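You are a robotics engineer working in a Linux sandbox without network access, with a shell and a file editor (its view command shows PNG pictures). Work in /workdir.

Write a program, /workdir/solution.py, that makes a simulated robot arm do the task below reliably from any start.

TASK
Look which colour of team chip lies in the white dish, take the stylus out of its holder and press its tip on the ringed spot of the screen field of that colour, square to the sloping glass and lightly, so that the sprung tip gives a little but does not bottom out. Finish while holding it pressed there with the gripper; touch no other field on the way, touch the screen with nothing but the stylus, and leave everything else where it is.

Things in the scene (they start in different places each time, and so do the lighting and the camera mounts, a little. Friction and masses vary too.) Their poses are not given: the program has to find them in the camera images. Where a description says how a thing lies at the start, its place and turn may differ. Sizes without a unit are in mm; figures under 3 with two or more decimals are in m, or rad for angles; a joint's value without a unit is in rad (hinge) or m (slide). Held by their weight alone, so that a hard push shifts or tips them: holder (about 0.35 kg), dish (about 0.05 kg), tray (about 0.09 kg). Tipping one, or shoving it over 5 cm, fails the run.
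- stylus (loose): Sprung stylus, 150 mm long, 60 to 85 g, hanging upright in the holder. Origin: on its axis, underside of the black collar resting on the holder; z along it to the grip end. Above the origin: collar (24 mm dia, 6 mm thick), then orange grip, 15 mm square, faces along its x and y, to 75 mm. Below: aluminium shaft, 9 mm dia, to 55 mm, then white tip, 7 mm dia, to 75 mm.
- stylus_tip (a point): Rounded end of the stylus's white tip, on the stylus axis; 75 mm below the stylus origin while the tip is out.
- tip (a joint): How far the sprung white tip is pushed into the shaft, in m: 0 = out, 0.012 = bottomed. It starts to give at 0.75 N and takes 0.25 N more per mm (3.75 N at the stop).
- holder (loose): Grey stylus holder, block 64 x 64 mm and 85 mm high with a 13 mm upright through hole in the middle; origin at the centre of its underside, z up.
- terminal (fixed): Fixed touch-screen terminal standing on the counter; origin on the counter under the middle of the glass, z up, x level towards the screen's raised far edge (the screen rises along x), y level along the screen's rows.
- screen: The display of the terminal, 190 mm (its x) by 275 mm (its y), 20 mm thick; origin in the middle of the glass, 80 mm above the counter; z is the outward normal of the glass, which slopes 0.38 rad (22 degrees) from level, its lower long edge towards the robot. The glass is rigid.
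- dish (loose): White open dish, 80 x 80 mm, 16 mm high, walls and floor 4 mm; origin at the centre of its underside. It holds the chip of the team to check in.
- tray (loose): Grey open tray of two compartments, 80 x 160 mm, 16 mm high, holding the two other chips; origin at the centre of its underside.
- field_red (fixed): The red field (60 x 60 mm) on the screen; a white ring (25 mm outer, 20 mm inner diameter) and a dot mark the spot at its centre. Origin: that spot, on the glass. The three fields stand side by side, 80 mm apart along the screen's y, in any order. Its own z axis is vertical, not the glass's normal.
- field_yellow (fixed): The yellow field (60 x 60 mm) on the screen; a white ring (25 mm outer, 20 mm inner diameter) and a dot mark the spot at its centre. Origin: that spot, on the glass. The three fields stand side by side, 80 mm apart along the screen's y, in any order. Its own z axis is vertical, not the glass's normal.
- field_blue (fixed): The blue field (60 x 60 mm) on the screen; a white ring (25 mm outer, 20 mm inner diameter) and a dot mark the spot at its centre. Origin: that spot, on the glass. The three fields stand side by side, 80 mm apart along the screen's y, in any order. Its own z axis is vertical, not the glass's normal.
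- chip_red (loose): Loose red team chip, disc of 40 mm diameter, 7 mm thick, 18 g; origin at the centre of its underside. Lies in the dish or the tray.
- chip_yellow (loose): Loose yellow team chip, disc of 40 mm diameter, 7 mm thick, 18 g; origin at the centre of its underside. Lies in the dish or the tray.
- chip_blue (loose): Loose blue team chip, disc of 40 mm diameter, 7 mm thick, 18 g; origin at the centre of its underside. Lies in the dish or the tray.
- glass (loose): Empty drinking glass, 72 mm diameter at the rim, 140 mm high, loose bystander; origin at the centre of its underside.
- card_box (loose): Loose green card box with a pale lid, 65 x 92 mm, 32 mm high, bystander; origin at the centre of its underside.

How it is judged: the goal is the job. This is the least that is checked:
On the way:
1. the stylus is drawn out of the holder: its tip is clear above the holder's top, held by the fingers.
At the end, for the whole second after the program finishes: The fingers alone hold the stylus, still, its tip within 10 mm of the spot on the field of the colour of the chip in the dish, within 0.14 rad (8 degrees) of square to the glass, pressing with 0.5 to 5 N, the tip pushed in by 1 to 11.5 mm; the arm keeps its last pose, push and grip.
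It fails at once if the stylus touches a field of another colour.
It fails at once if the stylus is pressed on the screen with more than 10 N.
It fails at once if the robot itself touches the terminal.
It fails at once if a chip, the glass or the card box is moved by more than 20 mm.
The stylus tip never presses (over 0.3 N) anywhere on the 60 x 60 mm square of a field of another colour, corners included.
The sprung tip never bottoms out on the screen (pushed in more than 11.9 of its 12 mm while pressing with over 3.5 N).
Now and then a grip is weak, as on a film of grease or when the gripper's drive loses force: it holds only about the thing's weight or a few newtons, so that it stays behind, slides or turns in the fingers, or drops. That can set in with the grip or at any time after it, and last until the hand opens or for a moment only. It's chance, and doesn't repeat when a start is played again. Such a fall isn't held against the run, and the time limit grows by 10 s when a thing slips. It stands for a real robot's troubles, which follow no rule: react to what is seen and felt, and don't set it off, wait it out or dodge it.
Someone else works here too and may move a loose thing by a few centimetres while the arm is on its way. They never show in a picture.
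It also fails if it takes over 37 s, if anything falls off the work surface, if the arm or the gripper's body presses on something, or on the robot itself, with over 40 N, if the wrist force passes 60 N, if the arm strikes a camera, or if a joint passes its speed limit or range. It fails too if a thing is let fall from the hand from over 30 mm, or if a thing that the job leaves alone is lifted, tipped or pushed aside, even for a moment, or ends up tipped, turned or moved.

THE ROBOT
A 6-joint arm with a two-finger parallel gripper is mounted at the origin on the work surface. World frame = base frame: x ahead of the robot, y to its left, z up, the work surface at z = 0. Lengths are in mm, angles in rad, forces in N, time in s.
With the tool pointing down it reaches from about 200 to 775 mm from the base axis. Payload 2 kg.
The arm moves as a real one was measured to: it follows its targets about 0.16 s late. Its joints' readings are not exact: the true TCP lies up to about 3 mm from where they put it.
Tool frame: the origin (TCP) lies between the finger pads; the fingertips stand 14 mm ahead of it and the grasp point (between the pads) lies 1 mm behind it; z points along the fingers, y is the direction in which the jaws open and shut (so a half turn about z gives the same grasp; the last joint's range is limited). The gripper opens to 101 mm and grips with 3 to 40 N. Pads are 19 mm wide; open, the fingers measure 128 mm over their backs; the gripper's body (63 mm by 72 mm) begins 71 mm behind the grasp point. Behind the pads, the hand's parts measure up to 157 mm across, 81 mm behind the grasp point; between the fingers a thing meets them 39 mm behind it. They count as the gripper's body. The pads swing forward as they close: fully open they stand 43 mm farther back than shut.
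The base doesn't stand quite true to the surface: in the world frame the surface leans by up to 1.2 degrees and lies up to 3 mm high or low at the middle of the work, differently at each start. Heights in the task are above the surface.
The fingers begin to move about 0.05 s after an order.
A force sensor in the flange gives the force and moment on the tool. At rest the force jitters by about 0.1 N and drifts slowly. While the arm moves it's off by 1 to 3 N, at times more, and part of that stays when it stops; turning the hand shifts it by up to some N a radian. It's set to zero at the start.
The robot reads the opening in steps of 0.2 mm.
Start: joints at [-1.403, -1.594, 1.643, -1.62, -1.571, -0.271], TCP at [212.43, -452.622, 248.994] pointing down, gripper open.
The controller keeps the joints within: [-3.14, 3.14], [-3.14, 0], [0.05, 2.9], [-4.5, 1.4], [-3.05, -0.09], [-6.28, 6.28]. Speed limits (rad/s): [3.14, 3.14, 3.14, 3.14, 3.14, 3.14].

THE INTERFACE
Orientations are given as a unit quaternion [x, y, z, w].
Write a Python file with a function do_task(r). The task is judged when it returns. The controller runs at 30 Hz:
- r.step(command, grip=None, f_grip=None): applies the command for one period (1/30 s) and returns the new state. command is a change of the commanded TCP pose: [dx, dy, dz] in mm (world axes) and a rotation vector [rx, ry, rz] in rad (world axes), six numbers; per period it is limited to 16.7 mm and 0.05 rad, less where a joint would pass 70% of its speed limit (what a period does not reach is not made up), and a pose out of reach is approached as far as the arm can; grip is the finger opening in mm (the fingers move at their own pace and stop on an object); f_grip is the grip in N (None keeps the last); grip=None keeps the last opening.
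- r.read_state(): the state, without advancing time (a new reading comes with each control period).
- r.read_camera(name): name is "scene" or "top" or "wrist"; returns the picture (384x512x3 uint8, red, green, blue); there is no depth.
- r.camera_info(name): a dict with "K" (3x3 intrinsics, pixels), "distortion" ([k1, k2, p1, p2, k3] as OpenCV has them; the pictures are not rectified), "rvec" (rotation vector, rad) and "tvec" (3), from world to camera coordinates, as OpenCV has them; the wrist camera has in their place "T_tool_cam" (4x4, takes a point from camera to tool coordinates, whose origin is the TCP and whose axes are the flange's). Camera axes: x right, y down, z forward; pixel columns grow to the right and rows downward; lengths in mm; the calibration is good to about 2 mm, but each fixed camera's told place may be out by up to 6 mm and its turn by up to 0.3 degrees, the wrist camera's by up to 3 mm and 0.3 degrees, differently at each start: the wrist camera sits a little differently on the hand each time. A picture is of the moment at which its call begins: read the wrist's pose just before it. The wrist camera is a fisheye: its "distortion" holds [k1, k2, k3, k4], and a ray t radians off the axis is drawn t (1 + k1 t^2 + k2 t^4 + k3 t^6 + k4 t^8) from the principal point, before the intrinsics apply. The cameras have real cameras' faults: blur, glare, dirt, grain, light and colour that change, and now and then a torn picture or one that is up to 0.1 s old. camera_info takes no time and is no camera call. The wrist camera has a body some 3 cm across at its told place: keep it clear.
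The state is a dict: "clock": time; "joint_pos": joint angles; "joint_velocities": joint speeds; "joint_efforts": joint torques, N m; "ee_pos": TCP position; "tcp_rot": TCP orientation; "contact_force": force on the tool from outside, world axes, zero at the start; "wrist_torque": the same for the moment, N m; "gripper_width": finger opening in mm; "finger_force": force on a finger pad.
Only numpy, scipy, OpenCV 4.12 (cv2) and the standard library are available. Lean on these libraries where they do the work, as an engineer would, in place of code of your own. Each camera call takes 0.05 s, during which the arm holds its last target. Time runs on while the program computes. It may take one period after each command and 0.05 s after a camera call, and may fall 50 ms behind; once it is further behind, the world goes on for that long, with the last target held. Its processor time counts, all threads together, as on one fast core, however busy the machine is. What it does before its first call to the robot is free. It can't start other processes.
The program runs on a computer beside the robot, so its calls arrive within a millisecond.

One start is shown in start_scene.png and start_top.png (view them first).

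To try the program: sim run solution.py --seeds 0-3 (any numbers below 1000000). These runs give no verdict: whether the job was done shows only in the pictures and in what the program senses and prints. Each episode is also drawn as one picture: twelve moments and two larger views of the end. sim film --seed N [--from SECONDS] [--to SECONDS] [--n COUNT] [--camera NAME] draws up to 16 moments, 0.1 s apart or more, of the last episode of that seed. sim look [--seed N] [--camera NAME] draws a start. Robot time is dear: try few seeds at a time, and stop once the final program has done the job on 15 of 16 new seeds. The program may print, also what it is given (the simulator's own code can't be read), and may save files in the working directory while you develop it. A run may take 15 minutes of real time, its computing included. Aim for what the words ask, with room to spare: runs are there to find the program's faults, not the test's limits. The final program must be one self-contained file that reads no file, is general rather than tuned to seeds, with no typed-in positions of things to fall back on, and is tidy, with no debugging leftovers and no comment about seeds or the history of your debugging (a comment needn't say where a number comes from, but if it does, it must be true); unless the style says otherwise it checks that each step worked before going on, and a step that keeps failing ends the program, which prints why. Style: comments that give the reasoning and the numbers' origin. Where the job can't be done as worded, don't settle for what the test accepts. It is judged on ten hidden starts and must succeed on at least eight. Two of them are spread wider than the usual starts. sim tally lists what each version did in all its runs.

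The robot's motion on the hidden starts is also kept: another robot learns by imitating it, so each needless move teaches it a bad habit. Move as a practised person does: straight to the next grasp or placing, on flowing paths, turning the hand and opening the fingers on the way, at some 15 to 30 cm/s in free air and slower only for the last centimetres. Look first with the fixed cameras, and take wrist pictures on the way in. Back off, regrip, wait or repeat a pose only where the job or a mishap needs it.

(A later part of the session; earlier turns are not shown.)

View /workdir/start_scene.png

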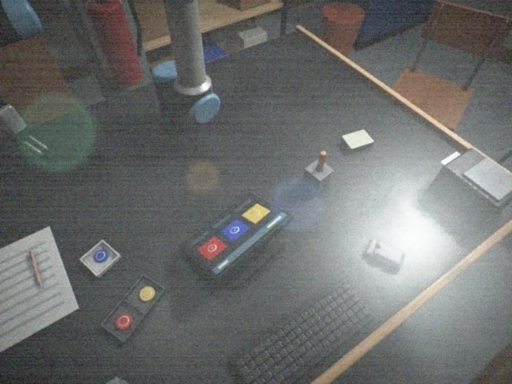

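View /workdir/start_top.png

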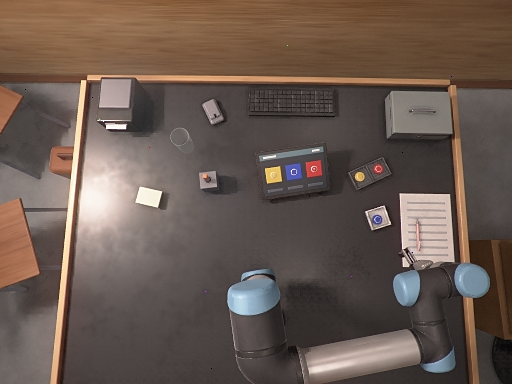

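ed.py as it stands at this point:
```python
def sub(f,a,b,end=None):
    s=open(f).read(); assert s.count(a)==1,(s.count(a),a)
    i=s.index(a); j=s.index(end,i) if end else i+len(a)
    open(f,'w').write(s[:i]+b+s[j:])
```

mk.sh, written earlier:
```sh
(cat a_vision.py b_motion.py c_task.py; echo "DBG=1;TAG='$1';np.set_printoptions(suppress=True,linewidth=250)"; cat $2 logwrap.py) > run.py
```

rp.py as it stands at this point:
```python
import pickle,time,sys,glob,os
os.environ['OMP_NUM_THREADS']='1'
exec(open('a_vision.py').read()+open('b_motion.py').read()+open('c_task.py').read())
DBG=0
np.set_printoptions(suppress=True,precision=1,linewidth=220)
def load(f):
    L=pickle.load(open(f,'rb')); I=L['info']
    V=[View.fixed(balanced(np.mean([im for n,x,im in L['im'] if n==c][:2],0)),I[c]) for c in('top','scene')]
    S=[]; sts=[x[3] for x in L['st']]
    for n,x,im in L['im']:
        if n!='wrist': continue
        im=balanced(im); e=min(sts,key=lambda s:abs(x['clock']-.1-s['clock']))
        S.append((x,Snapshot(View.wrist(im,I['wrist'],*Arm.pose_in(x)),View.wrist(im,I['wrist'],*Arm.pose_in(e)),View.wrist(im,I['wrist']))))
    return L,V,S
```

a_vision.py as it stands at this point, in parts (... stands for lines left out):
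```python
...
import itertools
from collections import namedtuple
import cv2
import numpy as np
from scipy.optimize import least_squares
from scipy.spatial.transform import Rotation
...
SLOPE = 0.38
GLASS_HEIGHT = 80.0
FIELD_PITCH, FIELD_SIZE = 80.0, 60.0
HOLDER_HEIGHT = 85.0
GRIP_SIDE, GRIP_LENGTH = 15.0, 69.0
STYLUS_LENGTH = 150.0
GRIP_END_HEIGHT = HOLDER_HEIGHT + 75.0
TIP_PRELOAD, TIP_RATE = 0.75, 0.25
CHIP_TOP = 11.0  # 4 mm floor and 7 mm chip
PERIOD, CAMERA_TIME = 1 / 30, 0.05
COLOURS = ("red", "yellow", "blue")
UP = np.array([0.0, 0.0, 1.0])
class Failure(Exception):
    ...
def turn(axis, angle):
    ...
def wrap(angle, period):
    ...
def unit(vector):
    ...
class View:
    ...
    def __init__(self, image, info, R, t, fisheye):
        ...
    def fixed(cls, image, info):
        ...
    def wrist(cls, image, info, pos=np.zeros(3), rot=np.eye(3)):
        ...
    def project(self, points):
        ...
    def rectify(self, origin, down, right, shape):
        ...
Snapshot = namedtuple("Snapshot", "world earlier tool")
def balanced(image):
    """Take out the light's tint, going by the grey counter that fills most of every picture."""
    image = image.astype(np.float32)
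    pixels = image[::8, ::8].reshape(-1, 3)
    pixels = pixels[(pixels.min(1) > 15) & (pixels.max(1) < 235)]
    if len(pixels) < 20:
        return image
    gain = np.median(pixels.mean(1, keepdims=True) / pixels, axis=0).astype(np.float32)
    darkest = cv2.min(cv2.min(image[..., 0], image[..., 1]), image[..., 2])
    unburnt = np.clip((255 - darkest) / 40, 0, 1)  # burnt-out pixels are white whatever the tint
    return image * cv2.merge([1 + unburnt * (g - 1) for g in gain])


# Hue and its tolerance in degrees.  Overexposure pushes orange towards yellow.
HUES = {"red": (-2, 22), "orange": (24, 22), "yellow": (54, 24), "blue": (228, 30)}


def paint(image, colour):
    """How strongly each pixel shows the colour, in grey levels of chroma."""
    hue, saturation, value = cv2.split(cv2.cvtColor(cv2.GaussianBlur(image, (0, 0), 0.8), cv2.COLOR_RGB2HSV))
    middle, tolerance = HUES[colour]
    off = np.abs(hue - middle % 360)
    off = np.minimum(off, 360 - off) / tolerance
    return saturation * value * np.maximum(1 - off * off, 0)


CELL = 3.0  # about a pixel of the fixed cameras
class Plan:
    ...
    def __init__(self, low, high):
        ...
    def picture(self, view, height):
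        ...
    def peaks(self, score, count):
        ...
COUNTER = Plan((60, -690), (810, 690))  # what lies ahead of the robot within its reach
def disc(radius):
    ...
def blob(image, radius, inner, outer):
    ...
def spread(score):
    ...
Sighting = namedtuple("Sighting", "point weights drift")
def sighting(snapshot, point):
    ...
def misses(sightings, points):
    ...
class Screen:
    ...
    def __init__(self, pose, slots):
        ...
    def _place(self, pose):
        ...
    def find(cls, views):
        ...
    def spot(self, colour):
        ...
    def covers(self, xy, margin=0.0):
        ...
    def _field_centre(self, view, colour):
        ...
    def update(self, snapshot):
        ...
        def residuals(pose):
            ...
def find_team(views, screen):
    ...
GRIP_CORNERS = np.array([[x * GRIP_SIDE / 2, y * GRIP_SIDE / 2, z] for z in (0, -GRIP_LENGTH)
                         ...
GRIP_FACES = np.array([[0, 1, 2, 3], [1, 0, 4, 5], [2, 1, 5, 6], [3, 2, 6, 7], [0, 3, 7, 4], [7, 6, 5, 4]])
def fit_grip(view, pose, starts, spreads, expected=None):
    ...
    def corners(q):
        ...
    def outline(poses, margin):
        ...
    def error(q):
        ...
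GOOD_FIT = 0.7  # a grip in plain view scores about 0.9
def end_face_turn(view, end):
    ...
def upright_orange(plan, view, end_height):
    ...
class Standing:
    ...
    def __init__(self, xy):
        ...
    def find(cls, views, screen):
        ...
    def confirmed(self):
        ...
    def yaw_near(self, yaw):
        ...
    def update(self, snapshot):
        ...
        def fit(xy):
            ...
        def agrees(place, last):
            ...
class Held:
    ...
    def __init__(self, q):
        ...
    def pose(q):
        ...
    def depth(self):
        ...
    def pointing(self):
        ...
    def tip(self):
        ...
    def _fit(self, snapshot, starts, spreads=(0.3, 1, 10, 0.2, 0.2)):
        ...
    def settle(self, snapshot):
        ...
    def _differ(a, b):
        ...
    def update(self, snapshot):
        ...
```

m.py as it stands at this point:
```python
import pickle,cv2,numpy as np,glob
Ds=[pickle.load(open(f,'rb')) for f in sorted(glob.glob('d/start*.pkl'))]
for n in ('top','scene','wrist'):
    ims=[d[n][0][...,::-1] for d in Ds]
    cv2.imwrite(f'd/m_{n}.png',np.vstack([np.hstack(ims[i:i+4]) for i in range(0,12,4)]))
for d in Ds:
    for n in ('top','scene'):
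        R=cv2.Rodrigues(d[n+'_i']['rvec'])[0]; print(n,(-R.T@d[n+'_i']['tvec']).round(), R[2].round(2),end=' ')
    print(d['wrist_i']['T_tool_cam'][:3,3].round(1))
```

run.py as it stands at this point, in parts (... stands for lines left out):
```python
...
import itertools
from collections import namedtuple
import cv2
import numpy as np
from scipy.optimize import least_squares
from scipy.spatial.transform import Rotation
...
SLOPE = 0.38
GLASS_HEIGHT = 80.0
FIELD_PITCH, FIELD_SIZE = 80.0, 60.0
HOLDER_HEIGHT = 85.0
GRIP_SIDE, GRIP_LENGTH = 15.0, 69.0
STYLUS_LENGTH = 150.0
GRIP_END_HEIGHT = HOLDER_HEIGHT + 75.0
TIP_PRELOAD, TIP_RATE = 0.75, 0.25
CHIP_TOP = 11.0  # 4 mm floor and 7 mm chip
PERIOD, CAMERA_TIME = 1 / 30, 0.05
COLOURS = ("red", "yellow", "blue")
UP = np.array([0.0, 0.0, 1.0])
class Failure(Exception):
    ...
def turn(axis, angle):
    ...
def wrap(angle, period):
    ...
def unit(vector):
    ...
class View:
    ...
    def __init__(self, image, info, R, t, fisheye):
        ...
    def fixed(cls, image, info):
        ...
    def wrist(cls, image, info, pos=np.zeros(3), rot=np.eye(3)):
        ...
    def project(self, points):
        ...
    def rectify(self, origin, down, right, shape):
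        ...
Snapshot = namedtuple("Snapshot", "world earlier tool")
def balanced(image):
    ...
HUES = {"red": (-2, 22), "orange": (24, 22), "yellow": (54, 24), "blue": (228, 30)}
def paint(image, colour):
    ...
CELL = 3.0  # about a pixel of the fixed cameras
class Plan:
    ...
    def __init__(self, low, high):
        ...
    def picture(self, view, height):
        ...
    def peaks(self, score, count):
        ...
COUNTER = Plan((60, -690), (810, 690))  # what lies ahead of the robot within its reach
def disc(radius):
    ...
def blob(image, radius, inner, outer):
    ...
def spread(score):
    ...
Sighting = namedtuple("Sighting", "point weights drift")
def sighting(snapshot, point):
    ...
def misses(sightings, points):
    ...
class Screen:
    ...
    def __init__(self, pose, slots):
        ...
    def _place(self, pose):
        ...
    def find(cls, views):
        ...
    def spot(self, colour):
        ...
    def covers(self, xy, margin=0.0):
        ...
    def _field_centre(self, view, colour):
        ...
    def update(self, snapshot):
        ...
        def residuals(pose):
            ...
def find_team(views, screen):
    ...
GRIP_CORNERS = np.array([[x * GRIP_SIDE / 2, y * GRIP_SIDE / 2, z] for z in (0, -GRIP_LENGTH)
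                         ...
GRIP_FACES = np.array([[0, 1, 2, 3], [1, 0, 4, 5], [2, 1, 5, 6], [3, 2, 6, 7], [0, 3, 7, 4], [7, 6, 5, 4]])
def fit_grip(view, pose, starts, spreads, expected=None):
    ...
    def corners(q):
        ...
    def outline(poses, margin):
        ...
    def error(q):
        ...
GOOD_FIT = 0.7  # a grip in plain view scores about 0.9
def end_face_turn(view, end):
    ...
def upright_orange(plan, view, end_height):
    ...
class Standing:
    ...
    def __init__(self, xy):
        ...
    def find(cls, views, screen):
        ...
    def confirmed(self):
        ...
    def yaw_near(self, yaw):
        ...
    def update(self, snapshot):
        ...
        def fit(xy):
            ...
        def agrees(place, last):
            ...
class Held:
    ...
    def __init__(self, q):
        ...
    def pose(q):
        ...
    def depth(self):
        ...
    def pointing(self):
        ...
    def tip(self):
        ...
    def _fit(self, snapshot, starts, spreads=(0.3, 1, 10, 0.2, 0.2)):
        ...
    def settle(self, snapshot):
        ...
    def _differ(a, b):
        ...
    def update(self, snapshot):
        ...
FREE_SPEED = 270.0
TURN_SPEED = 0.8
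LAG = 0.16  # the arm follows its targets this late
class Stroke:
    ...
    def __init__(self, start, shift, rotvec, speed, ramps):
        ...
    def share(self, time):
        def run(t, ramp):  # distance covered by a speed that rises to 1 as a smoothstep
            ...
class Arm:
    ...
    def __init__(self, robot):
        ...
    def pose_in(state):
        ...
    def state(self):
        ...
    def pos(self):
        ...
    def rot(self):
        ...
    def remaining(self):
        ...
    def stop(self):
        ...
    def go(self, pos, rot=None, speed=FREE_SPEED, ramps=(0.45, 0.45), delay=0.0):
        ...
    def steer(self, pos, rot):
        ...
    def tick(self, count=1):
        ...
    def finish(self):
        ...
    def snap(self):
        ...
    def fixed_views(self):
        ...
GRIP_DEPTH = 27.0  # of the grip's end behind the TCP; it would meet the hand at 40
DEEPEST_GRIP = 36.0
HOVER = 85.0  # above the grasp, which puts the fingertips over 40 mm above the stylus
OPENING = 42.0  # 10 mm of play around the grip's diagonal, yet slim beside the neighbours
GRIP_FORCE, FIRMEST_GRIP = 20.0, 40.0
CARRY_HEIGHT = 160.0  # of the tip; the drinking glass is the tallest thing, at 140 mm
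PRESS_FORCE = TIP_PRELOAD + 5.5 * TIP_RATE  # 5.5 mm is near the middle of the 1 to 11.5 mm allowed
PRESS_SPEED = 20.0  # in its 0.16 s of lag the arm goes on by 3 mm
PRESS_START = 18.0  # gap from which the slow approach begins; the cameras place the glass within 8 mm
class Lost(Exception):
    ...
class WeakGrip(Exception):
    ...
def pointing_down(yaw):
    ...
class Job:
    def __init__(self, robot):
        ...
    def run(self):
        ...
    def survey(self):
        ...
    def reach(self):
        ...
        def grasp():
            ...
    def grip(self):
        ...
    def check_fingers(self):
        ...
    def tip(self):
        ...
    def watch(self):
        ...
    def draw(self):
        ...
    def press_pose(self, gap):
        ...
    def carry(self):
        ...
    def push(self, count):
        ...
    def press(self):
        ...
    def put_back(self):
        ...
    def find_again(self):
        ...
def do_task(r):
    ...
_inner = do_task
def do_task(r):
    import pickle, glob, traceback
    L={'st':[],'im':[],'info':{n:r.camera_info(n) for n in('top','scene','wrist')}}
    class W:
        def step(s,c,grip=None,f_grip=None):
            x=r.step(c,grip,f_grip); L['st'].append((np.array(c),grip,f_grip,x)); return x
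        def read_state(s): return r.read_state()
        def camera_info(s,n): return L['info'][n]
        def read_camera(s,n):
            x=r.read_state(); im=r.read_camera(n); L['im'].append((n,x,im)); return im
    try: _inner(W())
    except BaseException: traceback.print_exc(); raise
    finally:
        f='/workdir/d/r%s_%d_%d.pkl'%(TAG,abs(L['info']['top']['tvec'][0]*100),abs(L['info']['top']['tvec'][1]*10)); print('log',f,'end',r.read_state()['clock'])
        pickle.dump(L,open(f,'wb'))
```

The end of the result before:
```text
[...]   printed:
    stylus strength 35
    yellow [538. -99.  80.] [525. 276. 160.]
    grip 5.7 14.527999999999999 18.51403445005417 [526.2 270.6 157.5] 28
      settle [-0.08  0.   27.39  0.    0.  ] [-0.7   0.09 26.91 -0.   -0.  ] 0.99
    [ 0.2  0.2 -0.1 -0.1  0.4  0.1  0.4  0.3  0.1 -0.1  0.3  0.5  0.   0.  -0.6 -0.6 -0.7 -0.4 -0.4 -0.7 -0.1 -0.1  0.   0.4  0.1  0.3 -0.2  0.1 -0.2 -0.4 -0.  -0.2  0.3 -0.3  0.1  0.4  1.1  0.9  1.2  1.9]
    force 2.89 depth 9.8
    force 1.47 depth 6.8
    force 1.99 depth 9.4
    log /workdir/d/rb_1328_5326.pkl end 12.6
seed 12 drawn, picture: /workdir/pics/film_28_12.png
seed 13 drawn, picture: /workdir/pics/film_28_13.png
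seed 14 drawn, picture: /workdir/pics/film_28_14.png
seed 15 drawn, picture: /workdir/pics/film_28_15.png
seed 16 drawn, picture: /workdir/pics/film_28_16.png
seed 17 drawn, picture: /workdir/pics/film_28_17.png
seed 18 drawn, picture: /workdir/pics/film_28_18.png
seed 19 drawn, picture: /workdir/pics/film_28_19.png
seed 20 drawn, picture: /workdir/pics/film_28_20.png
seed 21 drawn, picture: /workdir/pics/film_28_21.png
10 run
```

```bash
cd /workdir; cat > ends.py <<'E'
import pickle,sys,cv2,numpy as np,re
T=[]
for s,f in re.findall(r'seed (\d+): .*?log (\S+)',open(sys.argv[1]).read(),re.S):
    L=pickle.load(open(f,'rb'))
    im=[im for n,x,im in L['im'] if n=='wrist'][-1]
    p=cv2.resize(im[145:205,238:294,::-1],None,fx=6,fy=6,interpolation=cv2.INTER_CUBIC); cv2.putText(p,s,(5,25),0,.8,(0,255,0),2); T.append(p)
while len(T)%5: T.append(T[0]*0)
cv2.imwrite('d/z.png',np.vstack([np.hstack(T[i:i+5]) for i in range(0,len(T),5)]))
E
python3 ends.py b.log; python3 - <<'E'
from rp import *
L,V,S=load('d/rb_1938_4944.pkl')
o=[]
for v in V:
    c=v.project(np.array([548,187,130.])).astype(int); p=v.image[c[1]-25:c[1]+25,c[0]-25:c[0]+25]
    o.append(cv2.resize(p[...,::-1],None,fx=8,fy=8,interpolation=0)); print(upright_orange(Plan((500,140),(600,240)),v,160).max())
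cv2.imwrite('d/v.png',np.hstack(o).clip(0,255).astype('u1'))
E
grep " held " b.log | sed 's/.*held//' | tr -d '[]' | awk '{if($3>a)a=$3;if($3<b)b=$3;if($4>c)c=$4;if($4<d)d=$4;if(!e||$6<e)e=$6}END{print a,b,c,d,e}'; grep " see " b.log | sed 's/.*\] *\([0-9]*\) \(0\.[0-9]*\|1.0\).*/\2/' | sort | head -5
```

View /workdir/d/z.png

View /workdir/d/v.png

```text
9.848161
35.44411
1.37 -1.27 0.03 -0.03 0.92
0.84
0.89
0.89
0.91
0.92
```

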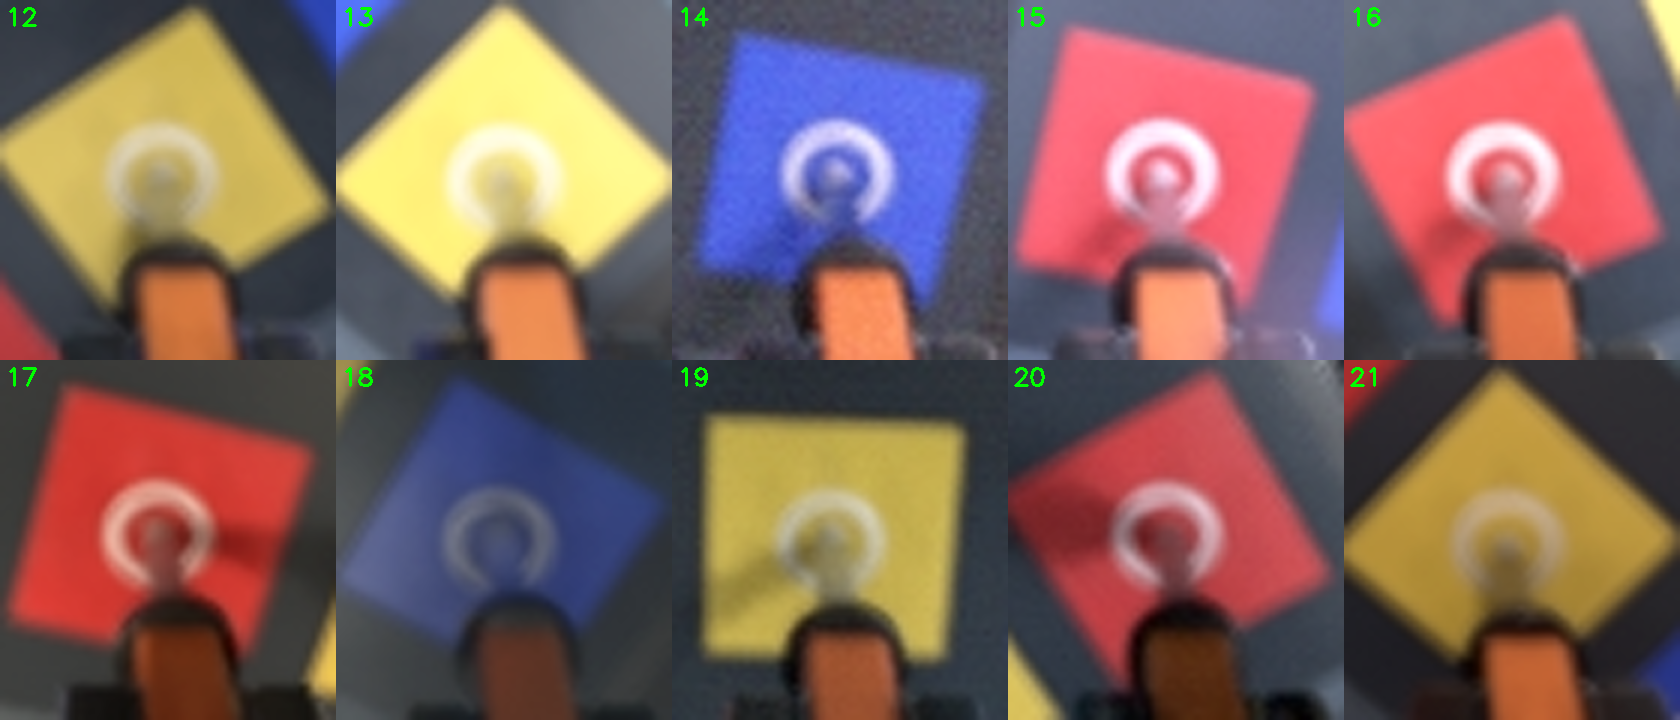

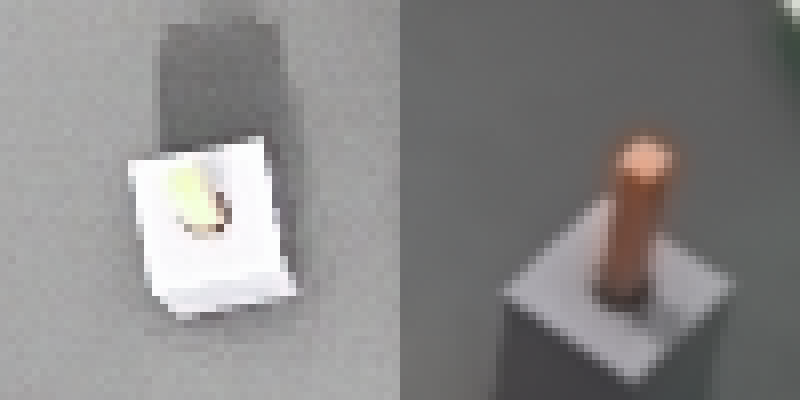

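```bash
cd /workdir; cat > e3.py <<'E'
from ed import sub
A='a_vision.py'
sub(A,'''    darkest = cv2.min(''','''    brightest = cv2.max(cv2.max(image[..., 0], image[..., 1]), image[..., 2])
    unburnt = np.clip((255 - brightest) / 25, 0, 1)  # a burnt-out pixel has lost its tint already
''','    return image * cv2.merge')
sub(A,'''# Hue and its tolerance in degrees.  Overexposure pushes orange towards yellow.''','# Hue and its tolerance in degrees.')
sub(A,'''    off = np.abs(hue - middle % 360)
''','''    if colour == "orange":  # once its red is burnt out, it turns yellow
        hue = np.where((value > 248) & (hue > 35) & (hue < 65), np.float32(35), hue)
    off = np.abs(hue - middle % 360)
''')
E
python3 e3.py; cat > t5.py <<'E'
from rp import *
def starts():
    for f in sorted(glob.glob('d/start*.pkl')):
        d=pickle.load(open(f,'rb'))
        yield f,[View.fixed(balanced(np.mean(d[n][:2],0)),d[n+'_i']) for n in('top','scene')],View.wrist(balanced(d['wrist'][0]),d['wrist_i'],*Arm.pose_in(d['s']))
    for f in sorted(glob.glob('d/r[b-z]_*')):
        L,V,S=load(f); yield f,V,S[0][1].world
if __name__=='__main__':
  for f,V,W in starts():
    sc=Screen.find(V); reach=np.linalg.norm(COUNTER.xy,axis=-1); ok=~sc.covers(COUNTER.xy)&(reach>200)&(reach<800)
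    u=[spread(upright_orange(COUNTER,v,160))*ok for v in V]
    P=list(COUNTER.peaks(np.sqrt((u[0]+2)*(u[1]+2)),2)); o=[]
    for x in u:
        near=np.linalg.norm(COUNTER.xy-P[0][0],axis=-1)<45; o+=[x[near].max(),x[~near].max()]
    print(f[2:],P[0][0],round(P[0][1]),round(P[1][1]),np.round(o),find_team(V+[W],sc),[find_team(v,sc) for v in (V,V[:1],V[1:],[W])],Screen.find(V[:1]).pose-sc.pose,Screen.find(V[1:]).pose-sc.pose)
E
python3 t5.py
cat > inj.py <<'E'

_task0 = do_task
def do_task(r):
    import random
    k=int(abs(r.camera_info('top')['tvec'][0]*100)); mode,delay=PLAN[k%len(PLAN)] if isinstance(PLAN,list) else PLAN[k]
    print('INJECT',mode,delay)
    class W:
        t0=None; done=False; on=None
        def __getattr__(s,a): return getattr(r,a)
        def step(s,c,grip=None,f_grip=None):
            x=r.read_state(); t=x['clock']
            if s.t0 is None and grip==0 and x['finger_force']>8: s.t0=t
            if s.t0 is not None and not s.done and t>s.t0+delay:
                if s.on is None: s.on=t; print('INJECT on',t)
                if grip>20: s.done=True
                elif mode=='drop':
                    grip=18
                    if t>s.on+0.45: s.done=True
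                elif mode=='blip':
                    grip=15.4; s.done=t>s.on+0.01
                elif mode=='low': f_grip=3
            return r.step(c,grip,f_grip)
    _task0(W())
E
(echo "PLAN={811:('drop',1.7),2555:('drop',2.1),36:('drop',2.9),2524:('drop',1.4)}"; cat inj.py) > i.py; sh mk.sh inj i.py; sed -i "s/'\/workdir\/d\/r%s/'\/workdir\/d\/r%s/" run.py; sed -i "s/TAG='inj'/TAG='Inj'/" run.py; sim run run.py --seeds 12-15 > i.log; grep -vE " see |  held " i.log
```

```text
start000.pkl [378. 201.] 38 6 [71. 14. 24. 15.] yellow ['yellow', 'yellow', 'yellow', None] [ 5. -1.  0.  0.] [-7.  1.  0.  0.]
start001.pkl [576. 402.] 69 7 [93. 21. 54. 18.] blue ['blue', 'blue', 'blue', 'blue'] [ 2. -3.  0. -0.] [-1.  1.  0. -0.]
start002.pkl [552. 336.] 53 11 [56. 12. 52. 46.] red ['red', 'red', 'red', 'red'] [ 1. -2.  0. -0.] [0. 3. 0. 0.]
start003.pkl [405. 300.] 59 9 [75. 13. 49. 27.] yellow ['yellow', 'yellow', 'yellow', 'yellow'] [ 4.  0.  0. -0.] [-4.  2.  0.  0.]
start004.pkl [342. 300.] 34 8 [48. 23. 24. 14.] red ['red', 'red', 'red', 'red'] [-3.  4.  0. -0.] [ 4. -5.  0.  0.]
start005.pkl [531. 375.] 61 7 [85. 10. 46. 14.] blue ['blue', 'blue', 'blue', 'blue'] [-3. -2.  0. -0.] [ 0.  2.  0. -0.]
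start006.pkl [519. 309.] 57 7 [67. 19. 52. 25.] blue ['blue', 'blue', 'blue', 'blue'] [ 1. -1.  0.  0.] [-2.  3.  0.  0.]
start007.pkl [420. 219.] 72 8 [94. 17. 60. 30.] red ['red', 'red', None, 'red'] [-5.  0.  0.  0.] [3. 0. 0. 0.]
start008.pkl [567. 237.] 39 12 [56. 49. 29. 11.] yellow ['yellow', 'yellow', 'yellow', 'yellow'] [0. 0. 0. 0.] [-1. -1.  0.  0.]
start009.pkl [570. 309.] 43 10 [52. 42. 36. 39.] red ['red', 'red', 'red', 'red'] [ 6. -2.  0. -0.] [-4.  1.  0.  0.]
start010.pkl [624. 123.] 46 8 [83.  9. 28. 16.] blue ['blue', 'blue', 'blue', 'blue'] [-1. -2.  0.  0.] [2. 3. 0. 0.]
start011.pkl [489. 171.] 52 7 [63. 13. 44. 12.] yellow ['yellow', 'yellow', 'yellow', 'yellow'] [-3.  3.  0.  0.] [ 1. -1.  0. -0.]
rb_1328_5326.pkl [525. 279.] 40 7 [66. 11. 27. 12.] yellow ['yellow', 'yellow', 'yellow', 'yellow'] [4. 2. 0. 0.] [-5.  0.  0.  0.]
rb_1938_4944.pkl [552. 195.] 28 9 [21. 31. 35. 13.] blue ['blue', 'blue', 'blue', 'blue'] [-3. -1.  0. -0.] [ 1. -1.  0.  0.]
rb_2524_5022.pkl [507. 420.] 67 7 [83. 13. 56. 21.] red ['red', None, 'red', 'red'] [-1.  3.  0. -0.] [ 3. -2.  0.  0.]
rb_2555_5142.pkl [462. 240.] 40 8 [52. 10. 38. 16.] yellow ['yellow', 'yellow', 'yellow', 'yellow'] [4. 2. 0. 0.] [-3. -1.  0.  0.]
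rb_2882_5027.pkl [486. 255.] 43 10 [76. 26. 24. 39.] red ['red', 'red', 'red', 'red'] [-5.  3.  0. -0.] [ 5. -3.  0.  0.]
rb_3556_5243.pkl [537. 375.] 59 11 [90. 45. 40. 19.] red ['red', 'red', 'red', 'red'] [-2. -4.  0.  0.] [3. 7. 0. 0.]
rb_36_4947.pkl [462. 285.] 70 11 [80. 45. 64. 40.] blue ['blue', 'blue', 'blue', 'blue'] [0. 0. 0. 0.] [0. 0. 0. 0.]
rb_469_5030.pkl [402. 390.] 44 7 [62.  8. 32. 23.] red ['red', 'red', 'red', 'red'] [ 0. -3.  0.  0.] [-1.  0.  0.  0.]
rb_750_5256.pkl [531. 378.] 70 10 [85. 39. 64. 30.] yellow ['yellow', 'yellow', 'yellow', 'yellow'] [ 4.  1.  0. -0.] [-6. -2.  0.  0.]
rb_811_5146.pkl [570. 255.] 73 10 [85. 41. 68. 24.] yellow ['yellow', 'yellow', 'yellow', 'yellow'] [-3.  2.  0.  0.] [ 1. -3.  0. -0.]
seed 12: ran (10.0 s, 0.07 s of it while the program computed)
  peaks (forces smoothed over 0.04 s; joint_speed as a share of its limit): {'wrist_N': 1.7, 'joint_speed': 0.3}
  printed:
    INJECT drop 1.7
    stylus strength 71
    yellow [477. -48.  80.] [570. 255. 160.]
    grip 5.2 14.527999999999999 19.380817115306854 [571.8 253.8 160.6] 42
      settle [ 0.1   0.   27.01  0.    0.  ] [-0.31 -0.29 26.38  0.   -0.  ] 0.96
    INJECT on 6.8667
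    The stylus has slipped in the fingers.
    Looking for the stylus: the fingers are empty.
    Stopped: todo.
    log /workdir/d/rInj_811_5146.pkl end 8.7
seed 13: ran (10.63 s, 0.05 s of it while the program computed)
  peaks (forces smoothed over 0.04 s; joint_speed as a share of its limit): {'wrist_N': 1.65, 'joint_speed': 0.3}
  printed:
    INJECT drop 2.1
    stylus strength 38
    yellow [ 635.52493046 -194.31124081   80.        ] [462. 240. 160.]
    grip 5.45 14.527999999999999 19.166880548000336 [457.  232.9 159.7] 38
      settle [ 0.02  0.   26.84  0.    0.  ] [ 0.61  1.48 26.6  -0.    0.04] 0.97
    The stylus has slipped in the fingers.
    INJECT on 7.5167
    Looking for the stylus: the fingers are empty.
    Stopped: todo.
    log /workdir/d/rInj_2555_5142.pkl end 9.3333
seed 14: ran (11.76 s, 0.06 s of it while the program computed)
  peaks (forces smoothed over 0.04 s; joint_speed as a share of its limit): {'wrist_N': 2.39, 'joint_speed': 0.27}
  printed:
    INJECT drop 2.9
    stylus strength 68
    blue [ 560.66605221 -109.02506392   80.        ] [462. 285. 160.]
    grip 5.625 14.527999999999999 18.76634806394577 [464.5 278.6 157.9] 23
      settle [-0.11  0.   26.47  0.    0.  ] [ 0.16  0.5  25.4  -0.    0.01] 0.97
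    INJECT on 8.525
    Looking for the stylus: the fingers are empty.
    Stopped: todo.
    log /workdir/d/rInj_36_4947.pkl end 10.4583
seed 15: ran (10.37 s, 0.06 s of it while the program computed)
  peaks (forces smoothed over 0.04 s; joint_speed as a share of its limit): {'wrist_N': 1.77, 'joint_speed': 0.26}
  printed:
    INJECT drop 1.4
    stylus strength 65
    red [555.17735854 -26.85390817  80.        ] [507. 420. 160.]
    grip 5.975 14.301 21.445823907852173 [509.7 417.4 166.4] -2
      settle [ 0.18  0.   27.46  0.    0.  ] [-0.1  -2.91 26.52 -0.01  0.  ] 0.91
    INJECT on 7.3083
    The stylus has slipped in the fingers.
    Looking for the stylus: the fingers are empty.
    Stopped: todo.
    log /workdir/d/rInj_2524_5022.pkl end 9.075
seed 12 drawn, picture: /workdir/pics/film_32_12.png
seed 13 drawn, picture: /workdir/pics/film_32_13.png
seed 14 drawn, picture: /workdir/pics/film_32_14.png
seed 15 drawn, picture: /workdir/pics/film_32_15.png
4 run
```

```bash
cd /workdir; grep -B8 -A8 -m1 "INJECT on 7.51" i.log; cat > last.py <<'E'
import pickle,sys,cv2,numpy as np,re
T=[]
for s,f in re.findall(r'seed (\d+): .*?log (\S+)',open(sys.argv[1]).read(),re.S):
    L=pickle.load(open(f,'rb'))
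    T.append(np.hstack([[im for n,x,im in L['im'] if n==c][-1][...,::-1] for c in('wrist','top','scene')]))
cv2.imwrite('d/z.png',np.vstack(T))
E
python3 last.py i.log
```

View /workdir/d/z.png

```text
    6.23 z 187 w 14.5 f 19.1 [ 630.2 -199.8   81.6] 15  held [ 0.01 -0.06  0.21 -0.    0.  ] 0.97
    6.38 z 216 w 14.5 f 19.1 [ 630.1 -199.2   81.8] 18  held [ 0.03 -0.12  0.34 -0.   -0.  ] 0.97
    6.60 z 255 w 14.5 f 17.5 [ 630.  -198.6   82.1] 21  held [ 0.01 -0.06  0.3  -0.   -0.  ] 0.97
    6.82 z 277 w 14.3 f 24.3 [ 630.5 -200.4   81.2] 24  held [ 0.04 -0.01 -3.62  0.01 -0.01] 0.97
      held [ 0.04  0.01 -3.58  0.01 -0.02] 0.97
    The stylus has slipped in the fingers.
    7.12 z 282 w 13.8 f 39.1 [ 630.3 -199.4   81.7] 27  held [ 0.07 -0.01 -3.67  0.01 -0.03] 0.98
    7.33 z 283 w 13.8 f 39.1 [ 630.1 -198.4   82.2] 30  held [ 0.11 -0.04 -3.65  0.01 -0.03] 0.98
    INJECT on 7.5167
    7.55 z 283 w 13.8 f 39.1 [ 630.  -197.5   82.7] 33  held [ 0.15 -0.05 -3.49  0.01 -0.03] 0.98
    7.77 z 282 w 17.9 f 0.0 [ 629.8 -196.6   83.2] 36  held [  -0.24   -9.57 -106.69   -0.03   -0.72] 0.88
      held [  0.46   7.39 -49.75  -0.48   0.13] 0.66
    8.07 z 281 w 17.9 f 0.0 [ 629.7 -196.    83.5] 39  held [ 0.11 -0.04 -3.56  0.01 -0.03] 0.0
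      held [ 0.11 -0.04 -3.56  0.01 -0.03] 0.0
    Looking for the stylus: the fingers are empty.
    Stopped: todo.
    log /workdir/d/rInj_2555_5142.pkl end 9.3333
```

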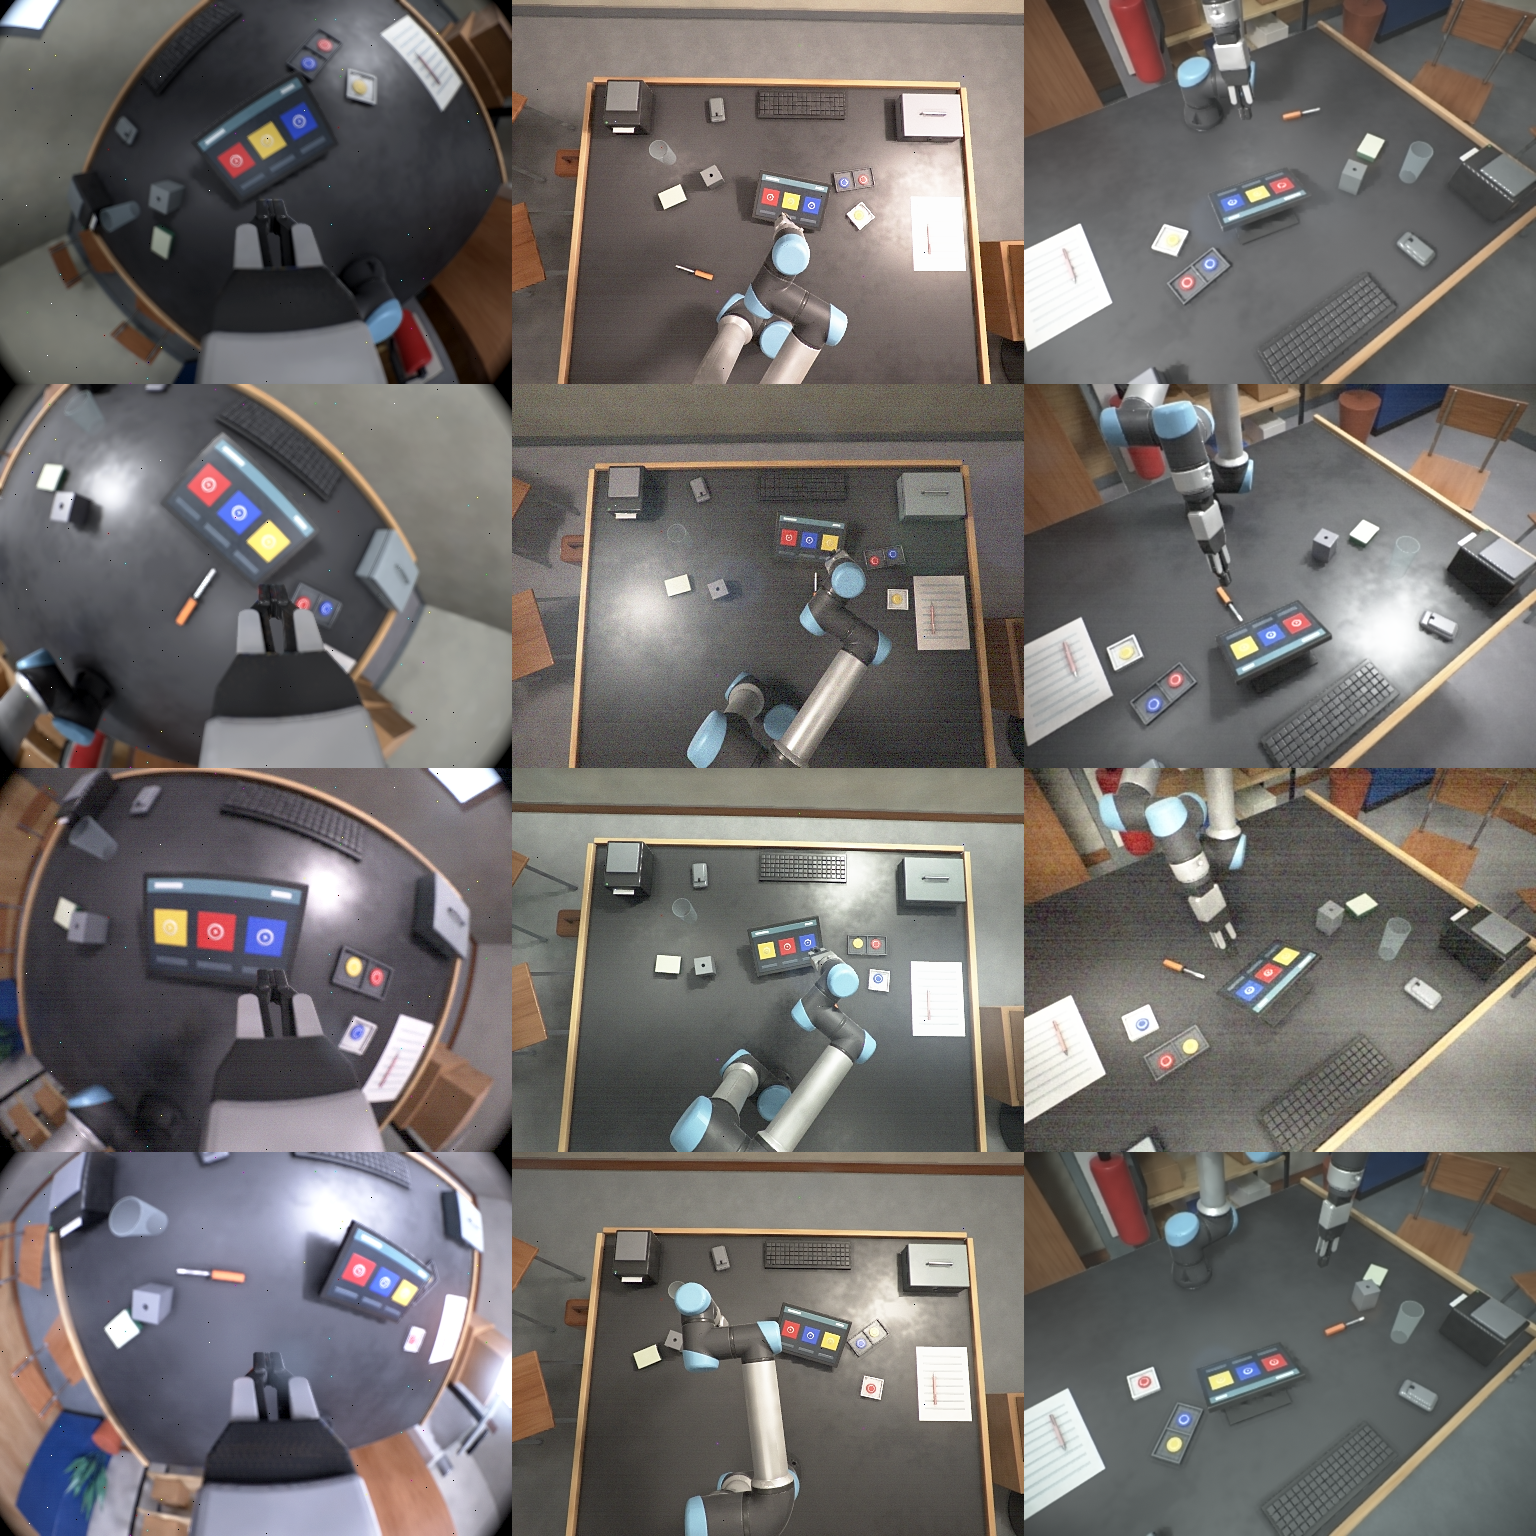

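```bash
cd /workdir; cat > t6.py <<'E'
from rp import *
rows=[]
for f,c in (('d/rInj_2555_5142.pkl',(450,-120)),('d/rInj_2524_5022.pkl',(530,260)),('d/rInj_811_5146.pkl',(210,300))):
    L,V,S=load(f); I=L['info']
    V=[View.fixed(balanced(np.mean([im for n,x,im in L['im'] if n==k][-2:],0)),I[k]) for k in('top','scene')]+[S[-1][1].world]
    row=[]
    for v in V:
        p=v.rectify(np.array([c[0]-130,c[1]-130,10.]),np.array([.5,0,0]),np.array([0,.5,0]),(520,520)); row.append(p[...,::-1]); print(v.centre.round(),end='')
    print(); rows.append(np.hstack(row))
cv2.imwrite('d/z.png',np.vstack(rows).clip(0,255).astype('u1'))
E
python3 t6.py
```

View /workdir/d/z.png

```text
[ 338.   10. 1395.][1016. -341.  915.][557. -98. 446.]
[ 290.    3. 1388.][ 980. -375.  898.][590. 204. 449.]
[ 289.   41. 1377.][ 976. -322.  940.][412. -72. 500.]
```

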